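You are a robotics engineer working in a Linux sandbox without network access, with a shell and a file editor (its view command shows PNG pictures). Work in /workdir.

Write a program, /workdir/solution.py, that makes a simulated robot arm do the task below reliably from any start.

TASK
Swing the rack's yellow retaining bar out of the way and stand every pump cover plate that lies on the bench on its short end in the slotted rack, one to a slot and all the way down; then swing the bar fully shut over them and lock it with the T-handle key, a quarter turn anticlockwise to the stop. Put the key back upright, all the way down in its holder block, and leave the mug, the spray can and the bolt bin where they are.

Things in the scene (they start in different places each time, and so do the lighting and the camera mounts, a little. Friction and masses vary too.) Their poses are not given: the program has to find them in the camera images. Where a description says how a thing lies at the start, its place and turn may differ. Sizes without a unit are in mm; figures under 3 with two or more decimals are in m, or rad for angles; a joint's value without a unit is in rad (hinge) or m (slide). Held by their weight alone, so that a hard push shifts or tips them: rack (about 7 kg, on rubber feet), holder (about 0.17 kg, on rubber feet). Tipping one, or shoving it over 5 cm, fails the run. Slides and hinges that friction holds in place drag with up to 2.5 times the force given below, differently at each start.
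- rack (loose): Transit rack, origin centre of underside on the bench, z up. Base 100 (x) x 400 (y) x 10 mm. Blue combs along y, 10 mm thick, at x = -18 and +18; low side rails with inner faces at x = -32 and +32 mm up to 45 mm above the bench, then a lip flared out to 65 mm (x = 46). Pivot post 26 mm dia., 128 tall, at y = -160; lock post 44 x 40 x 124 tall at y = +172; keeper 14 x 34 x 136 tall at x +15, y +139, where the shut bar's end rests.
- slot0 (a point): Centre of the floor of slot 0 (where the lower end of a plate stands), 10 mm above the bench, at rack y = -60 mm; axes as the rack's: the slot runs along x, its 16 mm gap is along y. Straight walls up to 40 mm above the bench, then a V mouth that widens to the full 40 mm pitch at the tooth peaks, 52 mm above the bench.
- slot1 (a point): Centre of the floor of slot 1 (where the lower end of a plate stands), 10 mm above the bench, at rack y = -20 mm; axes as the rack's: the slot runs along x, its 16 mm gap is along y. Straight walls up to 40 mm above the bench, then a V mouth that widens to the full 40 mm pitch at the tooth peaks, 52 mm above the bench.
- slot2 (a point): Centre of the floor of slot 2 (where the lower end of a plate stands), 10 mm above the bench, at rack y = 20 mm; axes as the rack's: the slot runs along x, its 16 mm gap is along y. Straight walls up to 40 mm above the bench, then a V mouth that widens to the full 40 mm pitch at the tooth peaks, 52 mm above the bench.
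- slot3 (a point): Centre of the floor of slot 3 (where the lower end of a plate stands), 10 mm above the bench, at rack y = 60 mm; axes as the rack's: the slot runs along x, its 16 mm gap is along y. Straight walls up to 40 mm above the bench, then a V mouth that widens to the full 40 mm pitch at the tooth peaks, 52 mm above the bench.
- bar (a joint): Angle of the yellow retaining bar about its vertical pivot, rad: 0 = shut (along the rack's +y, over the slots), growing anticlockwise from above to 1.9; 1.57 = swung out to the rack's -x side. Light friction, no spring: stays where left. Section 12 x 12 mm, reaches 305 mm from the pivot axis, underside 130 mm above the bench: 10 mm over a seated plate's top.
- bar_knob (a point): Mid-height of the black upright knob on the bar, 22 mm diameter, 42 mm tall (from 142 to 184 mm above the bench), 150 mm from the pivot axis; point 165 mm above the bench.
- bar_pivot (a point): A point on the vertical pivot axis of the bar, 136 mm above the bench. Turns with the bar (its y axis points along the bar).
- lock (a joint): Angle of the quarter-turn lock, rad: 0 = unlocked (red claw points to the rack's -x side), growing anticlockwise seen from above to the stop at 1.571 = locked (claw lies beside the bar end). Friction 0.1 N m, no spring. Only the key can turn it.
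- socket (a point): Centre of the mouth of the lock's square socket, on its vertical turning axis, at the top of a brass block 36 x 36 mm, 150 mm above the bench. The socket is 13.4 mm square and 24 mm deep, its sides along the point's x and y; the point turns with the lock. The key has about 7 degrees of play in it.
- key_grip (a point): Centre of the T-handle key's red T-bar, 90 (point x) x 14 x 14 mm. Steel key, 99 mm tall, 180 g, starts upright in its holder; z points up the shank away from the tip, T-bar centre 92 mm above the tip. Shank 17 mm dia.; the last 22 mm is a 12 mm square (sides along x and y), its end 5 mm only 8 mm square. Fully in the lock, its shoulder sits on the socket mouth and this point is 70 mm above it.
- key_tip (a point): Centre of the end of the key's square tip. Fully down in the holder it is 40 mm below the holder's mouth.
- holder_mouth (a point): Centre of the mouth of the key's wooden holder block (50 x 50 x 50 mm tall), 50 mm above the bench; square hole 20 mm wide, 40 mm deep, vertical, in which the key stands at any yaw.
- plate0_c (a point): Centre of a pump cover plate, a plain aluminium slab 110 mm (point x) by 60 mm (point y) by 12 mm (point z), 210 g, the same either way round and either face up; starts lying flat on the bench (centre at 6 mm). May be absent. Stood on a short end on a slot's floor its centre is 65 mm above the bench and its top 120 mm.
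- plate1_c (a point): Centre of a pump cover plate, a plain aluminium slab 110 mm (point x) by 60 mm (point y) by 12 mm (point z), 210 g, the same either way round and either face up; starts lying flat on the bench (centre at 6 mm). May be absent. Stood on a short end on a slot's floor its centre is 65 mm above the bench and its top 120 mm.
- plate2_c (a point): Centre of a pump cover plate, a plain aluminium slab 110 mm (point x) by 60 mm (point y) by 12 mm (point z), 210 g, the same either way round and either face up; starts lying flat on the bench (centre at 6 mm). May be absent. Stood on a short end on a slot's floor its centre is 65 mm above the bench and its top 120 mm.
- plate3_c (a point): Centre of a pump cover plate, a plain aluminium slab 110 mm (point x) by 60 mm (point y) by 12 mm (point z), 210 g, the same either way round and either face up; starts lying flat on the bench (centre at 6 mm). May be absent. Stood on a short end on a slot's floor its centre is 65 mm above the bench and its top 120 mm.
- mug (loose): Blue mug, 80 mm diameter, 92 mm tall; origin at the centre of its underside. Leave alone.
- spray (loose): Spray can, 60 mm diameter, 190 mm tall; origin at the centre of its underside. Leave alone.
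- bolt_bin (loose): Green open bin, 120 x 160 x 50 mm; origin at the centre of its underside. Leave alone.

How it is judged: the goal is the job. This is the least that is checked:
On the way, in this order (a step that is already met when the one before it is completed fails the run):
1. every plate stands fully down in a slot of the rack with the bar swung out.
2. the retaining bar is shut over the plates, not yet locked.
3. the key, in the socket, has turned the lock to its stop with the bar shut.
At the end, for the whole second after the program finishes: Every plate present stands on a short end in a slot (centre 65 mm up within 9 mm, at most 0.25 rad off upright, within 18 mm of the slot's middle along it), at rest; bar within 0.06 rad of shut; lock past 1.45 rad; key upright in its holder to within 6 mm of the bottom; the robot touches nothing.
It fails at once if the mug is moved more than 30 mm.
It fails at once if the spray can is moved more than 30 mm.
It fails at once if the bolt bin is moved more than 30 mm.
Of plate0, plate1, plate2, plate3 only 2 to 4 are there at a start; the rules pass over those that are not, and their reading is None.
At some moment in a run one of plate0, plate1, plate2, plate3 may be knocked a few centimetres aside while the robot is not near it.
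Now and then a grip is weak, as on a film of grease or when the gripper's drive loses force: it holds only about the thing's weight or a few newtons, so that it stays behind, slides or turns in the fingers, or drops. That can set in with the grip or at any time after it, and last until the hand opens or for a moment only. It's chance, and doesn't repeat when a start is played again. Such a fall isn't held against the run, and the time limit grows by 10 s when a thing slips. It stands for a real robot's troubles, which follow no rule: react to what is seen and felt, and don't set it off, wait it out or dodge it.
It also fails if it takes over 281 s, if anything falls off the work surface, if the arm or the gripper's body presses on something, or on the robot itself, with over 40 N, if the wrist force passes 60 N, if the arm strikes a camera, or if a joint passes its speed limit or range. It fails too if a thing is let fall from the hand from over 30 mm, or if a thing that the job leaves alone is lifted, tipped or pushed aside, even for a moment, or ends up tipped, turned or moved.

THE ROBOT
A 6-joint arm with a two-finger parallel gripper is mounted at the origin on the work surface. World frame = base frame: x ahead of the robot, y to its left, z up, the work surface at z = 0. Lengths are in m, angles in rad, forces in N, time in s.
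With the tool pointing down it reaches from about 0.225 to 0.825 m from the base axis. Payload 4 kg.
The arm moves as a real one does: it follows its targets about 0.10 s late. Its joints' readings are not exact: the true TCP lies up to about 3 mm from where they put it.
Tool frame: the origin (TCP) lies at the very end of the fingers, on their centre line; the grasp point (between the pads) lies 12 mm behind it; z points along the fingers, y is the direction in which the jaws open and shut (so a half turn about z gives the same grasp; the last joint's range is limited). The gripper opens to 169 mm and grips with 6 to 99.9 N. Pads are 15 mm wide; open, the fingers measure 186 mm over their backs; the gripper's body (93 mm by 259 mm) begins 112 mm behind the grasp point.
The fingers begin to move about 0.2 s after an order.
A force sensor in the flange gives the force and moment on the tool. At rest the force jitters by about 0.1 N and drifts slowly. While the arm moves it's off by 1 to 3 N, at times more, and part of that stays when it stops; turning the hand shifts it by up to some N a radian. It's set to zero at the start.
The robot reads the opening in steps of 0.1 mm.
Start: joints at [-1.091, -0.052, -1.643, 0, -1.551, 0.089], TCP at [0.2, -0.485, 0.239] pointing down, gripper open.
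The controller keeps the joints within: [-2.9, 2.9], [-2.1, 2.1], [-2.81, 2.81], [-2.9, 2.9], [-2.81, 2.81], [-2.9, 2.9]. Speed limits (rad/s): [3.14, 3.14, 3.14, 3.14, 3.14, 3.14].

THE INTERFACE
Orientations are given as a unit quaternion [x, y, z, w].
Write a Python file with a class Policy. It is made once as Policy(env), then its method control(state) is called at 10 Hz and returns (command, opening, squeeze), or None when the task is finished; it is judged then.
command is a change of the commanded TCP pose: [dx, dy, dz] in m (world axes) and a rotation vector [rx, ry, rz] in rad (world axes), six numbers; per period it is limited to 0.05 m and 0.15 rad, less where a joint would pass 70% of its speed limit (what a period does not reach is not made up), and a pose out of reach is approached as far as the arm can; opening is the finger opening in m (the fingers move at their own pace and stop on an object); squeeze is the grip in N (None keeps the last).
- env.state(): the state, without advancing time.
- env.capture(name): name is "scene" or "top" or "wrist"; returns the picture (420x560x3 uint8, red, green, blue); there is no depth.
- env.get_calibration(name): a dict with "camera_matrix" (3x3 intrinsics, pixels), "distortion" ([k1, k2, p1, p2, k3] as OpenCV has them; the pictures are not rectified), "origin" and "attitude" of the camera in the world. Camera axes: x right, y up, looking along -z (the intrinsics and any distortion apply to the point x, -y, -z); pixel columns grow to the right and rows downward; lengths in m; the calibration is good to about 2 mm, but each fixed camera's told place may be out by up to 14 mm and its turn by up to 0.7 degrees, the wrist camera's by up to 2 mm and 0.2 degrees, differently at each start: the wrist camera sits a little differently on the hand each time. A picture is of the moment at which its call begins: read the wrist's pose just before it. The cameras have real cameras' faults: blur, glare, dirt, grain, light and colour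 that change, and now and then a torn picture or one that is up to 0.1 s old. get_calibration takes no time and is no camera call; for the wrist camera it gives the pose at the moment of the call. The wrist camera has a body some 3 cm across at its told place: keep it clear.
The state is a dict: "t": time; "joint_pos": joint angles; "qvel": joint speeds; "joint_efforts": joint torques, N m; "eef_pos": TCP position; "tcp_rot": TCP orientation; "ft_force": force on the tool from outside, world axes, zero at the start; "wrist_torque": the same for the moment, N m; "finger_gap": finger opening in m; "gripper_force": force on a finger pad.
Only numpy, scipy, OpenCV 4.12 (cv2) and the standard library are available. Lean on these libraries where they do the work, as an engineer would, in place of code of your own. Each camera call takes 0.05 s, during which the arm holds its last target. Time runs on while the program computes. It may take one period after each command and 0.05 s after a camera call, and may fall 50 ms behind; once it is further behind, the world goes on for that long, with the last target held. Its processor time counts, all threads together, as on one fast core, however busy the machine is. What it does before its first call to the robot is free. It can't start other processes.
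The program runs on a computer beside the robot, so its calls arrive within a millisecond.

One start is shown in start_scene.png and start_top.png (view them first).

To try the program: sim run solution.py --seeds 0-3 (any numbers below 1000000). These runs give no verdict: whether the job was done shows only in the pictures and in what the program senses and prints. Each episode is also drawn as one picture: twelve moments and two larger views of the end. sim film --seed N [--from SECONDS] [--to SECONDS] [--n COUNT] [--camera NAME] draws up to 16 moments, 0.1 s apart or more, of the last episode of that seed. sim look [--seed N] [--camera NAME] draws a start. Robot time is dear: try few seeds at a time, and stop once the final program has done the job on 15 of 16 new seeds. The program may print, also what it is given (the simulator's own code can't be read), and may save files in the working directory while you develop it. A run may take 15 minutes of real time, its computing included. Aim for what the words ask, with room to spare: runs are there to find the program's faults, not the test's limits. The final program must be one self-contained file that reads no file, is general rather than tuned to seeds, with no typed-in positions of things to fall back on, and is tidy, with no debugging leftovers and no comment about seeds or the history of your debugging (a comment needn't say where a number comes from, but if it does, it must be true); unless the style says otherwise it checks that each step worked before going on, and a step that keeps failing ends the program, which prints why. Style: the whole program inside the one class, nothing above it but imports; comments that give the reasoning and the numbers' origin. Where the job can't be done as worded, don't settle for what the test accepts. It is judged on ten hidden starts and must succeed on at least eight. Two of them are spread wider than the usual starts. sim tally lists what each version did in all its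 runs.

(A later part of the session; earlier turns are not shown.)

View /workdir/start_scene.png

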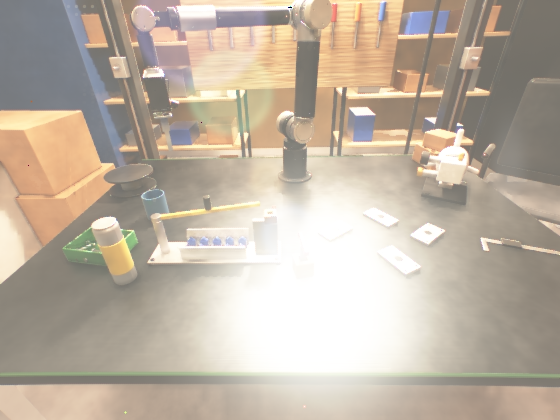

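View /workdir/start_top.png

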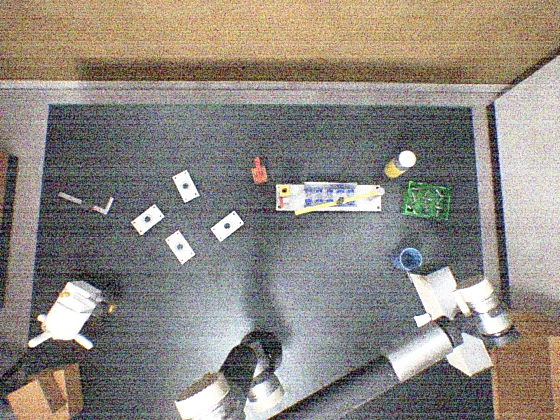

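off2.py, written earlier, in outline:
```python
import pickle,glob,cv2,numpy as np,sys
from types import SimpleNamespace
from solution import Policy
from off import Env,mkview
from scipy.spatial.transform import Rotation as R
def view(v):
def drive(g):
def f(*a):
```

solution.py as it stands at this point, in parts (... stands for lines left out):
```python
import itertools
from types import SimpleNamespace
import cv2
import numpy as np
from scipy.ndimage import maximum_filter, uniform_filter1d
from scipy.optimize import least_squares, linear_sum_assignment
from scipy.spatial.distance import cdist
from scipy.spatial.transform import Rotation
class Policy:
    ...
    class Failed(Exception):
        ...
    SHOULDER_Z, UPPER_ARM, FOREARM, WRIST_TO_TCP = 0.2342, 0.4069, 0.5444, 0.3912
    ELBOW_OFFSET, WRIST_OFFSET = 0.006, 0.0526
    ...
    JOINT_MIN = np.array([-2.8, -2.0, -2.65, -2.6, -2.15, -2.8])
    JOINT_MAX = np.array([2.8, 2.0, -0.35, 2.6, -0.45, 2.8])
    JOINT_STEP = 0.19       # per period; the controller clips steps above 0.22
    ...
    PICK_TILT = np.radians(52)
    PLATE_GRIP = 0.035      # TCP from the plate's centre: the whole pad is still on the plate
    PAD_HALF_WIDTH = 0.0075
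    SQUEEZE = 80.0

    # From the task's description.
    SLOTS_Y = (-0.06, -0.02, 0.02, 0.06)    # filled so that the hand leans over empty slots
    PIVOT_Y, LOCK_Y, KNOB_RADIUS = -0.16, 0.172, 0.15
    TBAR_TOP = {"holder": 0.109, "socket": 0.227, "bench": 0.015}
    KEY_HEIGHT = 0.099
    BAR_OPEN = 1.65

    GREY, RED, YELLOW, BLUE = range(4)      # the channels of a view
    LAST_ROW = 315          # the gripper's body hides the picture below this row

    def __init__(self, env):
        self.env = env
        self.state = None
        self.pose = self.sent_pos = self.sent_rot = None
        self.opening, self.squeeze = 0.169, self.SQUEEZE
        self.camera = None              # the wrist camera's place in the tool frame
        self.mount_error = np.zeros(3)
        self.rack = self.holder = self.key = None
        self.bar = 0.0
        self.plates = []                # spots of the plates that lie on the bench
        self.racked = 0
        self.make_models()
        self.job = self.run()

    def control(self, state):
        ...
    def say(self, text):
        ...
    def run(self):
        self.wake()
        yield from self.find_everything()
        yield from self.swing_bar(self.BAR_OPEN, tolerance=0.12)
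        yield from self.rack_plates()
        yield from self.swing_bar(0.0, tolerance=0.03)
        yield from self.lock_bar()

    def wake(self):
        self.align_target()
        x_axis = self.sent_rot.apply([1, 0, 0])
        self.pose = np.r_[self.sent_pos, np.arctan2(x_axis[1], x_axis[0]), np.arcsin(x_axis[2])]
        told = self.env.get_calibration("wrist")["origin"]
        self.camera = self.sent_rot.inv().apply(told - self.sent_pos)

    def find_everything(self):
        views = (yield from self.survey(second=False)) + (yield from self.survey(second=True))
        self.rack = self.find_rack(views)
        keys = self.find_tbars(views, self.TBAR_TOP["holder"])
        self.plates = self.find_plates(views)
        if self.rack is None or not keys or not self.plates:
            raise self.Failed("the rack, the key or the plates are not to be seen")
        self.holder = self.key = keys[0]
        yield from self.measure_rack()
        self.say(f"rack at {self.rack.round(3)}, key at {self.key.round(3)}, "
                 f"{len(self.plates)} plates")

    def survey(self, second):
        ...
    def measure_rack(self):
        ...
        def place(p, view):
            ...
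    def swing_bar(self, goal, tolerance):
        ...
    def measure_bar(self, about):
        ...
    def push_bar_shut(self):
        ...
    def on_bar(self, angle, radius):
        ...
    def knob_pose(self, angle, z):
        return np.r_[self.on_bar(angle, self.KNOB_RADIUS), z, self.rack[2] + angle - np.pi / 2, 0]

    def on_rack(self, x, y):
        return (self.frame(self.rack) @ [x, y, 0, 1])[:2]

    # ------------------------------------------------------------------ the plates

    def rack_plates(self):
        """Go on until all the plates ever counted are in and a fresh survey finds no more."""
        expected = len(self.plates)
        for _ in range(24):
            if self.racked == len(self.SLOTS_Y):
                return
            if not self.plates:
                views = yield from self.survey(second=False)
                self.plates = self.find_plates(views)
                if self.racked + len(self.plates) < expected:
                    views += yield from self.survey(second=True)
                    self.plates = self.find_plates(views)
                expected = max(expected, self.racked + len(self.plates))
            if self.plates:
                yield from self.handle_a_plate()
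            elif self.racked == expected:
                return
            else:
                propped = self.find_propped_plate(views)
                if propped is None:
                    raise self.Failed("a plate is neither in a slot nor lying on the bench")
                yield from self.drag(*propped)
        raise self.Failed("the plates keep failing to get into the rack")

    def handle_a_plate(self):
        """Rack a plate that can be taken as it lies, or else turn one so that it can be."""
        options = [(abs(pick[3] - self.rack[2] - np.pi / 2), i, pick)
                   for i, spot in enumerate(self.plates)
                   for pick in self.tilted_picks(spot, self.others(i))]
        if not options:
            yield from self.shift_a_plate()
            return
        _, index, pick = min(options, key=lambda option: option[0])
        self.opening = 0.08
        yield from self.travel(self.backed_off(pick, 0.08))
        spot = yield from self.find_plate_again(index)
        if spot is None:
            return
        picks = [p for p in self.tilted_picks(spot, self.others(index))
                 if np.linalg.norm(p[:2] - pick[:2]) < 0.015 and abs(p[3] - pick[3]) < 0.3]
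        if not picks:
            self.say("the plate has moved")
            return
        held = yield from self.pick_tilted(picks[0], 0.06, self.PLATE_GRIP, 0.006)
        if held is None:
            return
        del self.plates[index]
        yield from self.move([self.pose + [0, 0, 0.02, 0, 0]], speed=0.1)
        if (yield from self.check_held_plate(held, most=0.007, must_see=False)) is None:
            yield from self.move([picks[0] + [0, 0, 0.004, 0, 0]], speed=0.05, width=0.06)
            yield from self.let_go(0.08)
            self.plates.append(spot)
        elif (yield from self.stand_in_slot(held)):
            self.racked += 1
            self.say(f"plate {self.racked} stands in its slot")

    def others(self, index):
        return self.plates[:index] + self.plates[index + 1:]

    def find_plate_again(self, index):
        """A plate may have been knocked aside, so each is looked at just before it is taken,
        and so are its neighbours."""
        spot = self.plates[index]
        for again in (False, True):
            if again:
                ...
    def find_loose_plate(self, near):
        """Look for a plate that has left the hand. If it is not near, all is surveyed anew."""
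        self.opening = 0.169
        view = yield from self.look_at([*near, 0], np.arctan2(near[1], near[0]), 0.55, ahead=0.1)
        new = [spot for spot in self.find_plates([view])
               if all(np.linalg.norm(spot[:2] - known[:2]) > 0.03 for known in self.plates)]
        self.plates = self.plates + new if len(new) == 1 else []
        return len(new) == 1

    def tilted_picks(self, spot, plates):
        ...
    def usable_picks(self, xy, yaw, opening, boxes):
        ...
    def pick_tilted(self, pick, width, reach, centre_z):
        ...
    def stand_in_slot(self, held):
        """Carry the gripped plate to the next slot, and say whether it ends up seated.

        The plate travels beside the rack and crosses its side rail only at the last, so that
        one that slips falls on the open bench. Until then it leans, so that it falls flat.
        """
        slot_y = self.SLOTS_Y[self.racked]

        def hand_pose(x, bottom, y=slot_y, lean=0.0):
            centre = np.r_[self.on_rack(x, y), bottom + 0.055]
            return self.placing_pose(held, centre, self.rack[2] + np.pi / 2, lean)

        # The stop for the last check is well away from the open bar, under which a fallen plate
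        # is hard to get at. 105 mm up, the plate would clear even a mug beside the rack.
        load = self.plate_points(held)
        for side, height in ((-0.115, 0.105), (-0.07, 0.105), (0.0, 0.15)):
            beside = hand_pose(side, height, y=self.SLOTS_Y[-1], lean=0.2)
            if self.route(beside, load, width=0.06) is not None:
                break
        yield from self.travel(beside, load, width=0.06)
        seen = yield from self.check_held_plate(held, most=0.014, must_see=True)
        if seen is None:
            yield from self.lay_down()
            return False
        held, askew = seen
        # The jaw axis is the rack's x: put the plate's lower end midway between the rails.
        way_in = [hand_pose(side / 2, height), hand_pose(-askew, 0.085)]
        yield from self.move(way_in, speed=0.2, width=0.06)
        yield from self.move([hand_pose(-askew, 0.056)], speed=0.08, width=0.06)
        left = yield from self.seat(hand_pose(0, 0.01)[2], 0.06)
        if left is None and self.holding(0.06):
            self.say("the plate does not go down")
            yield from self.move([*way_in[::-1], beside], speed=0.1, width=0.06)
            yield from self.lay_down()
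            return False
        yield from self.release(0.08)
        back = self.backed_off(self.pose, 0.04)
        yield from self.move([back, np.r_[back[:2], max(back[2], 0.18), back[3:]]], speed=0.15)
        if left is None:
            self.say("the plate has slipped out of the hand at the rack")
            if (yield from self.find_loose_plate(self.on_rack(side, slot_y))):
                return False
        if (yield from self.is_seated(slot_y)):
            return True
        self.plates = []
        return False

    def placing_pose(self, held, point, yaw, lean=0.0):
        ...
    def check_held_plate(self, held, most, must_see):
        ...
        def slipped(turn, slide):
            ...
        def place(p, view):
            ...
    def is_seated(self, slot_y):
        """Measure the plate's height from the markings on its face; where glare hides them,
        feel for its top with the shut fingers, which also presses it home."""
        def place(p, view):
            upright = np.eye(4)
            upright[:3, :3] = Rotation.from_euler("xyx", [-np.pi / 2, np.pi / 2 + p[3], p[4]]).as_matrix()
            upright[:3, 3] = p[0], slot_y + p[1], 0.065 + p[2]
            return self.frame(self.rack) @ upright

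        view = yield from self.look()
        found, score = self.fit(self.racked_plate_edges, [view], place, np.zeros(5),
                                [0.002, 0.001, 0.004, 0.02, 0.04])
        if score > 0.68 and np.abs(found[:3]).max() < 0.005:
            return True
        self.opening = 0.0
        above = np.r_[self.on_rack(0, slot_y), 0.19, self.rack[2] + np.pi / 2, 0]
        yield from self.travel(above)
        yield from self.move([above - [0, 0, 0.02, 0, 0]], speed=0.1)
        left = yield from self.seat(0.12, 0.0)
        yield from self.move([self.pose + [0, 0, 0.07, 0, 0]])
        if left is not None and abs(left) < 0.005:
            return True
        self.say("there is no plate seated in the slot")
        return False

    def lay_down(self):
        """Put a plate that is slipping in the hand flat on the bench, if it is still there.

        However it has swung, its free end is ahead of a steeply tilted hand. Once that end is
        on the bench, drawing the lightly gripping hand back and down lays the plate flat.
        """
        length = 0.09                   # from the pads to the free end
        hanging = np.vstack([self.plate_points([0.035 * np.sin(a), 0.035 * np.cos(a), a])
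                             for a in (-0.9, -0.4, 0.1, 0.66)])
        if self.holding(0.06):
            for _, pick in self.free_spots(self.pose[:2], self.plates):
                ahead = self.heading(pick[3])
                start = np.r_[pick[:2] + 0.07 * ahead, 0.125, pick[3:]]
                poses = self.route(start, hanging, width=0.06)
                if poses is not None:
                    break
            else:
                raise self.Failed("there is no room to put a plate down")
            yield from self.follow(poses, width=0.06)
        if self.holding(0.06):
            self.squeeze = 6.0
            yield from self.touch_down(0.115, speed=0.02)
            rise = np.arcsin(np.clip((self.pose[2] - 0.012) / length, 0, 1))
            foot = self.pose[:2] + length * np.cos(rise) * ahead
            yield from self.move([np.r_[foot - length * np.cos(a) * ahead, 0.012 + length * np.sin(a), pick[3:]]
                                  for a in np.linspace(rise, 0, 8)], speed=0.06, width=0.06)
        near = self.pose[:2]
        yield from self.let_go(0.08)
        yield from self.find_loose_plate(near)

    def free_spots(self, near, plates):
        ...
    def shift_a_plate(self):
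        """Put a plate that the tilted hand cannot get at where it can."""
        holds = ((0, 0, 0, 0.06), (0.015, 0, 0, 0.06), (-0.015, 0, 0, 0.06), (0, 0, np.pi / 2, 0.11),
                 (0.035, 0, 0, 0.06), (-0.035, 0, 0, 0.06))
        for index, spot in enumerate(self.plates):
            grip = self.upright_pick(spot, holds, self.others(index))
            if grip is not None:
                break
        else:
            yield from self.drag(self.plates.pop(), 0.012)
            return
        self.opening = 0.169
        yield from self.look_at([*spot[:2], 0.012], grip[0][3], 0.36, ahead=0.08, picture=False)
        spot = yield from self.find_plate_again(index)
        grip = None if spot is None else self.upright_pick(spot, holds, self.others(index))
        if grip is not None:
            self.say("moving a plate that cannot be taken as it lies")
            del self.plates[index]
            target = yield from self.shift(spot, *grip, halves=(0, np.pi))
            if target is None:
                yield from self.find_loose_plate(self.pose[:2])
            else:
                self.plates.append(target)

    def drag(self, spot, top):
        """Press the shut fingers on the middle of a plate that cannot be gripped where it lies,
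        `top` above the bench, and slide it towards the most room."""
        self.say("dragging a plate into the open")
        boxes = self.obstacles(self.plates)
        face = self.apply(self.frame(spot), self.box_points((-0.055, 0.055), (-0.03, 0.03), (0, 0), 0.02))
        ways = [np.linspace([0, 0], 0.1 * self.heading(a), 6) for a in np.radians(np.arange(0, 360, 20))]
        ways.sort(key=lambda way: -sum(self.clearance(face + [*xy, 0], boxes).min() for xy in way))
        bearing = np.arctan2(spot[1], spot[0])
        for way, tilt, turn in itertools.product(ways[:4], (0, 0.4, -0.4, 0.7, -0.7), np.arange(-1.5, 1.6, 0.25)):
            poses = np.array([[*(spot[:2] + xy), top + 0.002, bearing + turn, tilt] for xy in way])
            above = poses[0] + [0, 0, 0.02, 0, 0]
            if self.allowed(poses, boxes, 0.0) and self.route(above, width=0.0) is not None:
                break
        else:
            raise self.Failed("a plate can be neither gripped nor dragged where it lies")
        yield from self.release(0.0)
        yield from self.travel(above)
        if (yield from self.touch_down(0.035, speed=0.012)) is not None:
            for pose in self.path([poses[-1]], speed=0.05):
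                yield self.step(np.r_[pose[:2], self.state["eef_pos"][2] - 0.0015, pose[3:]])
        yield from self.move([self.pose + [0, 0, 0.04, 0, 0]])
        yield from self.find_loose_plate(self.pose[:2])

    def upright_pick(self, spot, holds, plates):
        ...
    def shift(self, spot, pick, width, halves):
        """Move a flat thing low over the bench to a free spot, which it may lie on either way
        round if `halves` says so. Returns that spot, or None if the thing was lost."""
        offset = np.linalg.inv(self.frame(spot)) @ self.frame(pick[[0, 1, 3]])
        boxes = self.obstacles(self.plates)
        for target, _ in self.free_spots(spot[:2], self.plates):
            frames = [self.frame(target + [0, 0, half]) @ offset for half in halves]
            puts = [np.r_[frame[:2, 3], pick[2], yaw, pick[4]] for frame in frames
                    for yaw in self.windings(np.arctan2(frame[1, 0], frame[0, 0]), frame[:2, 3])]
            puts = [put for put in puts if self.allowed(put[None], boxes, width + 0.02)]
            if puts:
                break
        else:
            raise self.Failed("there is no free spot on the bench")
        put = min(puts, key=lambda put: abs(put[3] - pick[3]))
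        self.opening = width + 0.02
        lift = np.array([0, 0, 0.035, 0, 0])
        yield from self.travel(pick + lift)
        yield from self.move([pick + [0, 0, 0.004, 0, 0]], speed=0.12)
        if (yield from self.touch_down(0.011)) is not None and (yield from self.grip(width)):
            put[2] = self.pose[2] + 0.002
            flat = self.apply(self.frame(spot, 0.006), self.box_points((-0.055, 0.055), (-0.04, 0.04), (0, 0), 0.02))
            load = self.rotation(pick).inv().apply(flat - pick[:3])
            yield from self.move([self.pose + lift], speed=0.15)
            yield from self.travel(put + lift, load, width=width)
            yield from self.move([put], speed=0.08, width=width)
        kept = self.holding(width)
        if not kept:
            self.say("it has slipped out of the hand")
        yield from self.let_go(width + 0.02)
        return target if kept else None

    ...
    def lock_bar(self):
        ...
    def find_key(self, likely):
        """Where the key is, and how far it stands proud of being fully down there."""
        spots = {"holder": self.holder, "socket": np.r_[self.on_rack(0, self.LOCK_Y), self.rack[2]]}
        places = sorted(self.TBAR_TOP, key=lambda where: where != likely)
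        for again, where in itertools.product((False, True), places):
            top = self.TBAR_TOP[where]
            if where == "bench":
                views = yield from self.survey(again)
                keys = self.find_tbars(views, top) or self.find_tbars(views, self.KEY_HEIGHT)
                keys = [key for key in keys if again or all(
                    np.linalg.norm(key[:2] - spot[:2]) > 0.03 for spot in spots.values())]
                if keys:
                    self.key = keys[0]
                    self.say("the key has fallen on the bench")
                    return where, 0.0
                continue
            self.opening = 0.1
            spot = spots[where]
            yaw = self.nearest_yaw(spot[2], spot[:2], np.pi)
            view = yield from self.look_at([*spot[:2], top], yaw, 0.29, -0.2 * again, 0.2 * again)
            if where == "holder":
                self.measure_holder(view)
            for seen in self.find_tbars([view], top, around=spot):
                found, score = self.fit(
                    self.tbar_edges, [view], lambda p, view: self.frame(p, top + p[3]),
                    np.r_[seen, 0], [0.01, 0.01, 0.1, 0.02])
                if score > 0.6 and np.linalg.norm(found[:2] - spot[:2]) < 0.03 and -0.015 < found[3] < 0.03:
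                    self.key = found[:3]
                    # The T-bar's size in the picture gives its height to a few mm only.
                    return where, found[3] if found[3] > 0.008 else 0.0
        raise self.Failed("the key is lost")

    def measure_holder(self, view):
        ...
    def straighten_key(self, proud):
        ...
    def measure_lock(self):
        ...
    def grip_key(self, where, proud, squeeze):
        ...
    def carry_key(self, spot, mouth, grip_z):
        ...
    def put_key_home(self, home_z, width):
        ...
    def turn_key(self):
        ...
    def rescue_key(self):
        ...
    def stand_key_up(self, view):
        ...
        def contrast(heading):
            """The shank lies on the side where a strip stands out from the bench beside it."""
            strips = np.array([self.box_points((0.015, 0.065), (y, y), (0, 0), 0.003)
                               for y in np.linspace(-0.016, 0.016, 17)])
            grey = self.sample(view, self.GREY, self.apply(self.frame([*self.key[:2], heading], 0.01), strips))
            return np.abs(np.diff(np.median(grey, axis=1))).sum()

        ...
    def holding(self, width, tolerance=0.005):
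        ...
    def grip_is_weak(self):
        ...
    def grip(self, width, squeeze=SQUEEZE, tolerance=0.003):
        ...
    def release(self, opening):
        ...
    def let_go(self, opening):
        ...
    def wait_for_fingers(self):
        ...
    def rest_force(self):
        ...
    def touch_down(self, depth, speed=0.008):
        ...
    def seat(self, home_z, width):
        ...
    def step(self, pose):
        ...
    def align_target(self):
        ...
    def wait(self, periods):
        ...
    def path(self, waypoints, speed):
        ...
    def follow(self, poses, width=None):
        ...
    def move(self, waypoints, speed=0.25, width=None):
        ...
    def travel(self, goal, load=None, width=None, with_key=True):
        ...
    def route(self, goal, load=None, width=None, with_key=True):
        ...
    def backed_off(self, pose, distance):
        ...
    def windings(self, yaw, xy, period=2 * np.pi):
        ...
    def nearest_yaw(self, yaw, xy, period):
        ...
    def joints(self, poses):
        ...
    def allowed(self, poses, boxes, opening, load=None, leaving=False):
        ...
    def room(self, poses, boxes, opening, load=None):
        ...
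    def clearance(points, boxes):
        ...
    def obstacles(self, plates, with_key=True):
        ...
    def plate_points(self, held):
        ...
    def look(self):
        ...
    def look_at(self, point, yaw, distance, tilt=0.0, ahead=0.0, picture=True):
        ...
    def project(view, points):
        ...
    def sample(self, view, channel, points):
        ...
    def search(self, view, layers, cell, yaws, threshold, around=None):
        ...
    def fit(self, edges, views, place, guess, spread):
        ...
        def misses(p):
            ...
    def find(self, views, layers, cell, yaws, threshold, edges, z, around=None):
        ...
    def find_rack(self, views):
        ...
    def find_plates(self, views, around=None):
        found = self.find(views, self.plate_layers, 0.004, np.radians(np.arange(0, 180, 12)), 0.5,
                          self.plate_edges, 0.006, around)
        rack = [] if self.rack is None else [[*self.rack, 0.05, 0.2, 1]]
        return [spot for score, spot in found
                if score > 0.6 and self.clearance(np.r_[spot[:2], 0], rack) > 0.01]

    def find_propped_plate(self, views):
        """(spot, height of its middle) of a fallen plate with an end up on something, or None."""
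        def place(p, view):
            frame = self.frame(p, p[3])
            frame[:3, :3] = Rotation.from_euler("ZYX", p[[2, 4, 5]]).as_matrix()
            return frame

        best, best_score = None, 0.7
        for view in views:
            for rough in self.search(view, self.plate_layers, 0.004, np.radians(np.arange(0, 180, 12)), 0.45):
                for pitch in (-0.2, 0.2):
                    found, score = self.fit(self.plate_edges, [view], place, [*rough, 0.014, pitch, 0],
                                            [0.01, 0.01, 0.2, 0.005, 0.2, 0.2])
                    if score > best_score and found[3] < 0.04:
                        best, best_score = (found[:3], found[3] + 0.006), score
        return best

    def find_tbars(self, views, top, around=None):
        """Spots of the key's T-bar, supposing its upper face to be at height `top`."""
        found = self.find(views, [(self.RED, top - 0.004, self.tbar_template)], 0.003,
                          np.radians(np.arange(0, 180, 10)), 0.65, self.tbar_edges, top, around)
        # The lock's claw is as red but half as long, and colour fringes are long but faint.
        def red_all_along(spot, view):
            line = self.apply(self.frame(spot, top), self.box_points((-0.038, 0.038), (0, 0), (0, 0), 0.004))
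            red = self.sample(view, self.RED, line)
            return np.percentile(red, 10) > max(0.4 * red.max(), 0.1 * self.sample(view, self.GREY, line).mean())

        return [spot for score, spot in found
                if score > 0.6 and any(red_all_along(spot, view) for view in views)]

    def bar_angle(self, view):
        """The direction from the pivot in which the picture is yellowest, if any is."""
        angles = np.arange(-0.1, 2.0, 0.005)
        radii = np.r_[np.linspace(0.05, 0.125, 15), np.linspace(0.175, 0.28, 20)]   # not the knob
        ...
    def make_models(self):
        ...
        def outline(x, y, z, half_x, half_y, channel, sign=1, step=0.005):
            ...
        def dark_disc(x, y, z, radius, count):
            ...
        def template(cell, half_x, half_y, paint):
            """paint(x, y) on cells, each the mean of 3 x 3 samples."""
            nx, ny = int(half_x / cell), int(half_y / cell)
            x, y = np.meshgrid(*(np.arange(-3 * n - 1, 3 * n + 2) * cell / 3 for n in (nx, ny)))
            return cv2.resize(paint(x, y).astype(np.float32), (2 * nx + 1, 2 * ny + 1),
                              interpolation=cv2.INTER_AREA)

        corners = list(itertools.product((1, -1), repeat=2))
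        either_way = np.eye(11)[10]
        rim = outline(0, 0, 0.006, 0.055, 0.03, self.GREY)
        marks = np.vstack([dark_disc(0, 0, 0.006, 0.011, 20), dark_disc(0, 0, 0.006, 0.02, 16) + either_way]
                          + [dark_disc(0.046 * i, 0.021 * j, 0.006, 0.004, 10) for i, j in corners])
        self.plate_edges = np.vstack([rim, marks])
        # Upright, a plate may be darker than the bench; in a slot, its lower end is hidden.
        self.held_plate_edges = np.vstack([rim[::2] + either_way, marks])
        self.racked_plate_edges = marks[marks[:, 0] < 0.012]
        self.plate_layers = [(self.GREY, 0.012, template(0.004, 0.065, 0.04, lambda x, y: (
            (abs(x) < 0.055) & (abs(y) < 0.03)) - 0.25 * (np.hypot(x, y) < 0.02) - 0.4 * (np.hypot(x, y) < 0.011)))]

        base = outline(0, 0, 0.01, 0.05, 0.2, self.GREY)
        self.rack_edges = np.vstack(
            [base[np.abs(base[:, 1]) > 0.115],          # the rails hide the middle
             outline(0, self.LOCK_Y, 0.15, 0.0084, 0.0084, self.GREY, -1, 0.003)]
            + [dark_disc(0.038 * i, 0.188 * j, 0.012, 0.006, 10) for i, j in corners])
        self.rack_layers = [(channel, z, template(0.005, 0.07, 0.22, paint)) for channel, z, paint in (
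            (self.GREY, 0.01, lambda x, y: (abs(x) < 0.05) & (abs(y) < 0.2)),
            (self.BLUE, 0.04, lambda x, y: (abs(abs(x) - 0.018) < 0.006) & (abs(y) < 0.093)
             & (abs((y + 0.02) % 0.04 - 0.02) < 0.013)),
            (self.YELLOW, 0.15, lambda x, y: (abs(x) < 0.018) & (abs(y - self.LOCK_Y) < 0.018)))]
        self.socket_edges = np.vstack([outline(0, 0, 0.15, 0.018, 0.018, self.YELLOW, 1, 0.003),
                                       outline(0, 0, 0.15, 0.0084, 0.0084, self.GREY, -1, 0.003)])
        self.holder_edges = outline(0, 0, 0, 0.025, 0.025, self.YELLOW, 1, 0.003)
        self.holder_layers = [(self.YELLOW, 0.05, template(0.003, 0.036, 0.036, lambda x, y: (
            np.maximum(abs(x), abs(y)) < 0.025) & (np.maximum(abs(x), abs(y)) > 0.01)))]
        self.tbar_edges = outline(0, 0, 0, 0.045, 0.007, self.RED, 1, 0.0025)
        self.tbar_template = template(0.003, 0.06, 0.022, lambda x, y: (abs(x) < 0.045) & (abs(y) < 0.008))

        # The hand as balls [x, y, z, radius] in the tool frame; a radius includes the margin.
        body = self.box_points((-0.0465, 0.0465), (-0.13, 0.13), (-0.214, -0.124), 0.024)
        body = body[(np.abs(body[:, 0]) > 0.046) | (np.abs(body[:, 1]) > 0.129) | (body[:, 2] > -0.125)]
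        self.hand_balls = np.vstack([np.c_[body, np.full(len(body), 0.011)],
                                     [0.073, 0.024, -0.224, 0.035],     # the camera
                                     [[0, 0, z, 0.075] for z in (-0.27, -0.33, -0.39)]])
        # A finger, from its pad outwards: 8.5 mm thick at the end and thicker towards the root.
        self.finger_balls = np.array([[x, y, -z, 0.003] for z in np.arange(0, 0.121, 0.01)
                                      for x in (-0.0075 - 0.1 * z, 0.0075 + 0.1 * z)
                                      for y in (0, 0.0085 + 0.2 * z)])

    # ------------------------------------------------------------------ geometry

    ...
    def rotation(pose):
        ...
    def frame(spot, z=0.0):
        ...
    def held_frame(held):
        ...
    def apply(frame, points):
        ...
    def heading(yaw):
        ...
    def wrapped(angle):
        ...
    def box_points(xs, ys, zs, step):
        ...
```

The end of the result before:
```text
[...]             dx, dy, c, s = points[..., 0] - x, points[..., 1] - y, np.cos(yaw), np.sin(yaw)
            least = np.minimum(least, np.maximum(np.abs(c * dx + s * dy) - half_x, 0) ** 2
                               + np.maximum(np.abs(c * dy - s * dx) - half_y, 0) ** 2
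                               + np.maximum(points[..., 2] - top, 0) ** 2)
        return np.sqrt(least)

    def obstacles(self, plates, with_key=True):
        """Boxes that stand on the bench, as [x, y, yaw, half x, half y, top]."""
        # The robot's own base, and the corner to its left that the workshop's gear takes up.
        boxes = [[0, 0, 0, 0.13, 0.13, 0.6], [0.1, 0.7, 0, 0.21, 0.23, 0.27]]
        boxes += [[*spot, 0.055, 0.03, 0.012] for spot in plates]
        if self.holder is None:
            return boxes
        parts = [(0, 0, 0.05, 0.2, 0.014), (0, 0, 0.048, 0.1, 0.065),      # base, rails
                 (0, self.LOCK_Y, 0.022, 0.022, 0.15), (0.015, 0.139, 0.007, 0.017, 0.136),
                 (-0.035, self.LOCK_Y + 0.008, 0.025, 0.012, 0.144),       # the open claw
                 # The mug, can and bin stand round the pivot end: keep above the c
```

```bash
cd /workdir; python3 - <<'E'
exec(open('ed.py').read())
between("    def rack_plates","    def handle_a_plate",'''    def rack_plates(self):
        """Go on until the rack is full or a fresh survey finds no more plates.

        A plate knocked aside between two views is counted twice, so a count that falls short
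        only proves a plate missing if one has left the hand and not been seen since.
        """
        counted = len(self.plates)
        for _ in range(24):
            if self.racked == len(self.SLOTS_Y):
                return
            if not self.plates:
                views = yield from self.survey(second=False)
                self.plates = self.find_plates(views)
                if self.racked + len(self.plates) < counted:
                    views += yield from self.survey(second=True)
                    self.plates = self.find_plates(views)
                if self.racked + len(self.plates) >= counted:
                    self.plate_lost = False
            if self.plates:
                yield from self.handle_a_plate()
                continue
            propped = self.find_propped_plate(views) if self.racked < counted else None
            if propped is not None:
                yield from self.drag(*propped)
            elif self.plate_lost:
                raise self.Failed("a plate is neither in a slot nor lying on the bench")
            else:
                return
        raise self.Failed("the plates keep failing to get into the rack")

''')
rep("        self.racked = 0\n","        self.racked, self.plate_lost = 0, False\n")
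rep('''        self.plates = self.plates + new if len(new) == 1 else []
        return len(new) == 1
''','''        if len(new) == 1:
            self.plates += new
            return True
        self.plates, self.plate_lost = [], True
        return False
''')
rep('''            return True
        self.plates = []
        return False

    def placing''','''            return True
        self.plates, self.plate_lost = [], True
        return False

    def placing''')
between("        for index, spot in enumerate(self.plates):\n            grip = self.upright_pick","    def drag(",'''        for index, spot in enumerate(self.plates):
            grip = self.upright_pick(spot, holds, self.others(index))
            if grip is not None:
                break
        self.opening = 0.169
        yaw = np.arctan2(spot[1], spot[0]) if grip is None else grip[0][3]
        yield from self.look_at([*spot[:2], 0.012], yaw, 0.36, ahead=0.08, picture=False)
        spot = yield from self.find_plate_again(index)
        if spot is None:
            return
        del self.plates[index]
        grip = self.upright_pick(spot, holds, self.plates)
        if grip is None:
            yield from self.drag(spot, 0.012)
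            return
        self.say("moving a plate that cannot be taken as it lies")
        target = yield from self.shift(spot, *grip, halves=(0, np.pi))
        if target is None:
            yield from self.find_loose_plate(self.pose[:2])
        else:
            self.plates.append(target)

''')
rep('''        return [spot for score, spot in found
                if score > 0.6 and self.clearance''','''        # Grain alone can put an edge under a little over half of the points.
        return [spot for score, spot in found
                if score > 0.69 and self.clearance''')
rep("best, best_score = None, 0.7","best, best_score = None, 0.75")
between("        # The lock's claw is as red","        return [spot for score, spot in found\n                if score > 0.6 and any",'''
        def red_all_along(spot, view):
            """The lock's claw is as red but half as long; colour fringes are long but faint."""
            line = self.apply(self.frame(spot, top), np.linspace([-0.038, 0, 0], [0.038, 0, 0], 20))
            red, grey = self.sample(view, self.RED, line), self.sample(view, self.GREY, line)
            return np.percentile(red, 10) > max(0.4 * red.max(), 0.25 * grey.mean())

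''')
rep("found[3] > 0.008 else","found[3] > 0.011 else")
rep('''            yield from self.move([np.r_[foot - length * np.cos(a) * ahead, 0.012 + length * np.sin(a), pick[3:]]
                                  for a in np.linspace(rise, 0, 8)], speed=0.06, width=0.06)''','''            arc = [np.r_[foot - length * np.cos(a) * ahead, 0.012 + length * np.sin(a), pick[3:]]
                   for a in np.linspace(rise, 0, 8)]
            yield from self.move(arc, speed=0.06, width=0.06)''')
rep('''        bearing = np.arctan2(spot[1], spot[0])
        for way, tilt, turn in itertools.product(ways[:4], (0, 0.4, -0.4, 0.7, -0.7), np.arange(-1.5, 1.6, 0.25)):
            poses = np.array([[*(spot[:2] + xy), top + 0.002, bearing + turn, tilt] for xy in way])''','''        yaws = np.arctan2(spot[1], spot[0]) + np.arange(-1.5, 1.6, 0.25)
        for way, tilt, yaw in itertools.product(ways[:4], (0, 0.4, -0.4, 0.7, -0.7), yaws):
            poses = np.array([[*(spot[:2] + xy), top + 0.002, yaw, tilt] for xy in way])''')
rep('''            flat = self.apply(self.frame(spot, 0.006), self.box_points((-0.055, 0.055), (-0.04, 0.04), (0, 0), 0.02))
            load = self.rotation(pick).inv().apply(flat - pick[:3])''','''            flat = self.box_points((-0.055, 0.055), (-0.04, 0.04), (0.006, 0.006), 0.02)
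            load = self.rotation(pick).inv().apply(self.apply(self.frame(spot), flat) - pick[:3])''')
rep('''            grey = self.sample(view, self.GREY, self.apply(self.frame([*self.key[:2], heading], 0.01), strips))
''','''            frame = self.frame([*self.key[:2], heading], 0.01)
            grey = self.sample(view, self.GREY, self.apply(frame, strips))
''')
rep('''            (abs(x) < 0.055) & (abs(y) < 0.03)) - 0.25 * (np.hypot(x, y) < 0.02) - 0.4 * (np.hypot(x, y) < 0.011)))]''','''            ((abs(x) < 0.055) & (abs(y) < 0.03))
            - 0.25 * (np.hypot(x, y) < 0.02) - 0.4 * (np.hypot(x, y) < 0.011))))]''')
rep('''    KEY_HEIGHT = 0.099
    BAR_OPEN = 1.65
''','''    KEY_HEIGHT = 0.099
    BAR_OPEN = 1.65         # a little past square to the rack, short of the stop at 1.9
''')
rep("        # A finger, from its pad outwards: 8.5 mm thick at the end and thicker towards the root.","        # A finger, from its pad outwards: 8.5 mm thick at the end, with a generous taper.")
rep('''    def wake(self):
''','''    def wake(self):
        """Take the starting pose, and the camera's place on the hand, from the robot."""
''')
rep('''        self.holder = self.key = keys[0]
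''','''        self.holder = self.key = keys[0]        # the key starts upright in its holder
''')
save()
E
python3 - <<'E'
from off2 import *
for fn in sorted(glob.glob('d/r_*')):
    L,V,F,rack,me=pickle.load(open(fn,'rb'));P.rack=rack
    vs=[view(v) for v in V if 'find_everything' in v['who']]
    print(fn,len(P.find_plates(vs)),len(P.find_tbars(vs,.109)),[len(P.find_plates([view(v)])) for v in V if 'find_plate_again' in v['who']],[len(P.find_tbars([view(v)],.109)) for v in V if 'find_key/look_at' in v['who']])
E
OMP_NUM_THREADS=1 python3 mock.py 100 0 | head -3; python3 -m pyflakes solution.py 2>/dev/null; awk 'length>110' solution.py; md5sum solution.py; sim run solution.py --seeds 100-105 | grep -v printed:
```

```text
d/r_341632.pkl 3 1 [1, 1, 1, 1, 1] [1, 1]
d/r_344932.pkl 3 1 [1, 1, 1, 1] [1, 1]
d/r_348385.pkl 4 1 [1, 1, 1, 1, 1, 1, 1, 1] [1, 1]
d/r_355739.pkl 2 1 [1, 1, 1, 1, 1] [1, 1, 0, 1, 1]
d/r_357595.pkl 2 1 [1, 1, 1] [1, 1, 1, 1, 1]
d/r_360074.pkl 4 1 [2, 1, 1, 2, 2, 1, 1, 1, 1] [1, 1]
d/r_361216.pkl 2 1 [2, 1, 1, 1, 1, 1, 1] [1, 0, 0, 1, 1]
d/r_368655.pkl 3 1 [1, 1, 1, 2, 2, 1, 1] [1, 1]
d/r_369032.pkl 4 1 [1, 2, 1, 2, 1] [1, 1]
d/r_377382.pkl 2 1 [1, 1, 1] [1, 1]
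d/r_378367.pkl 2 1 [1, 1, 1, 1] [1, 1]
d/r_379368.pkl 3 1 [2, 2, 1, 1, 1, 1, 2, 2, 1] [1, 1]
Counter({'ok': 100})
[136.9  160.38 174.2 ] 1.81
7b50a042e85c51df305d995db69e4828  solution.py
seed 100: ran (111.41 s, 1.81 s of it while the program computed)
  peaks (forces smoothed over 0.04 s; joint_speed as a share of its limit): {'wrist_N': 13.68, 'joint_speed': 0.5}
      15.8 s  rack at [ 0.529 -0.229 -0.187], key at [0.624 0.096 0.355], 2 plates
      22.2 s  bar at 1.645 rad
      25.0 s  the plate has moved
      40.1 s  plate 1 stands in its slot
      42.9 s  moving a plate that cannot be taken as it lies
      67.2 s  plate 2 stands in its slot
      82.5 s  bar at 0.000 rad
      86.2 s  lock at 0.10 rad
     110.0 s  lock at 1.57 rad
     110.0 s  done
seed 101: ran (151.78 s, 1.63 s of it while the program computed)
  peaks (forces smoothed over 0.04 s; joint_speed as a share of its limit): {'wrist_N': 13.7, 'joint_speed': 0.49}
      15.9 s  rack at [ 0.443 -0.262  0.034], key at [ 0.677  0.058 -0.09 ], 4 plates
      22.4 s  bar at 1.650 rad
      41.3 s  plate 1 stands in its slot
      61.2 s  plate 2 stands in its slot
      65.2 s  the plate has moved
      82.1 s  plate 3 stands in its slot
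      84.3 s  moving a plate that cannot be taken as it lies
     111.1 s  plate 4 stands in its slot
     120.0 s  bar at 0.005 rad
     123.6 s  lock at 0.10 rad
     150.3 s  lock at 1.59 rad
     150.3 s  done
seed 102: ran (164.57 s, 1.77 s of it while the program computed)
  peaks (forces smoothed over 0.04 s; joint_speed as a share of its limit): {'wrist_N': 13.8, 'joint_speed': 0.5}
      15.8 s  rack at [ 0.442 -0.211 -0.082], key at [0.677 0.119 0.033], 3 plates
      22.4 s  bar at 1.650 rad
      41.5 s  plate 1 stands in its slot
      43.8 s  moving a plate that cannot be taken as it lies
      60.4 s  the plate is slipping in the hand
      91.5 s  plate 2 stands in its slot
      94.1 s  moving a plate that cannot be taken as it lies
     118.5 s  plate 3 stands in its slot
     133.8 s  bar at 0.000 rad
     137.4 s  lock at 0.00 rad
     163.1 s  lock at 1.57 rad
     163.1 s  done
seed 103: ran (125.68 s, 1.88 s of it while the program computed)
  peaks (forces smoothed over 0.04 s; joint_speed as a share of its limit): {'wrist_N': 10.29, 'joint_speed': 0.49}
      15.9 s  rack at [ 0.527 -0.271  0.141], key at [ 0.641 -0.055  0.225], 2 plates
      22.1 s  bar at 1.650 rad
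      24.9 s  the plate has moved
      29.8 s  the plate is slipping in the hand
      36.4 s  the plate has slipped out of the hand
      54.0 s  plate 1 stands in its slot
      56.3 s  moving a plate that cannot be taken as it lies
      80.8 s  plate 2 stands in its slot
      96.4 s  bar at 0.005 rad
      99.7 s  lock at 0.03 rad
     124.2 s  lock at 1.57 rad
     124.2 s  done
seed 104: ran (170.63 s, 1.93 s of it while the program computed)
  peaks (forces smoothed over 0.04 s; joint_speed as a share of its limit): {'wrist_N': 16.58, 'joint_speed': 0.5}
      16.1 s  rack at [ 0.486 -0.183 -0.153], key at [ 0.653  0.107 -0.074], 4 plates
      22.5 s  bar at 1.650 rad
      40.7 s  plate 1 stands in its slot
      59.8 s  plate 2 stands in its slot
      62.6 s  moving a plate that cannot be taken as it lies
      87.9 s  plate 3 stands in its slot
      90.6 s  moving a plate that cannot be taken as it lies
     113.9 s  plate 4 stands in its slot
     122.8 s  bar at 0.005 rad
     126.2 s  lock at 0.05 rad
     129.9 s  the key has slipped
     134.0 s  the key leans in its holder
     142.9 s  lock at 0.06 rad
     169.2 s  lock at 1.57 rad
     169.2 s  done
seed 105: stopped at 291.01 s: out of time (291.01 s, 7.91 s of it while the program computed)
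  peaks (forces smoothed over 0.04 s; joint_speed as a share of its limit): {'wrist_N': 11.94, 'joint_speed': 0.49}
      15.8 s  rack at [ 0.465 -0.258  0.002], key at [ 0.588 -0.023  0.097], 3 plates
      22.4 s  bar at 1.645 rad
      40.7 s  plate 1 stands in its slot
      45.1 s  the plate has moved
      47.4 s  moving a plate that cannot be taken as it lies
      73.0 s  plate 2 stands in its slot
      93.8 s  plate 3 stands in its slot
     109.2 s  bar at 0.010 rad
     112.4 s  lock at 0.12 rad
     116.1 s  the key has slipped
     134.8 s  the key has fallen on the bench
     141.1 s  the grip missed the key
     158.1 s  the key has fallen on the bench
     164.4 s  the grip missed the key
     181.3 s  the key has fallen on the bench
     187.6 s  the grip missed the key
     204.5 s  the key has fallen on the bench
     210.9 s  the grip missed the key
     227.7 s  the key has fallen on the bench
     234.1 s  the grip missed the key
     250.9 s  the key has fallen on the bench
     257.3 s  the grip missed the key
     274.2 s  the key has fallen on the bench
     280.5 s  the grip missed the key
seed 100 drawn, picture: /workdir/pics/film_32_100.png
seed 101 drawn, picture: /workdir/pics/film_32_101.png
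seed 102 drawn, picture: /workdir/pics/film_32_102.png
seed 103 drawn, picture: /workdir/pics/film_32_103.png
seed 104 drawn, picture: /workdir/pics/film_32_104.png
seed 105 drawn, picture: /workdir/pics/film_32_105.png
6 run
```

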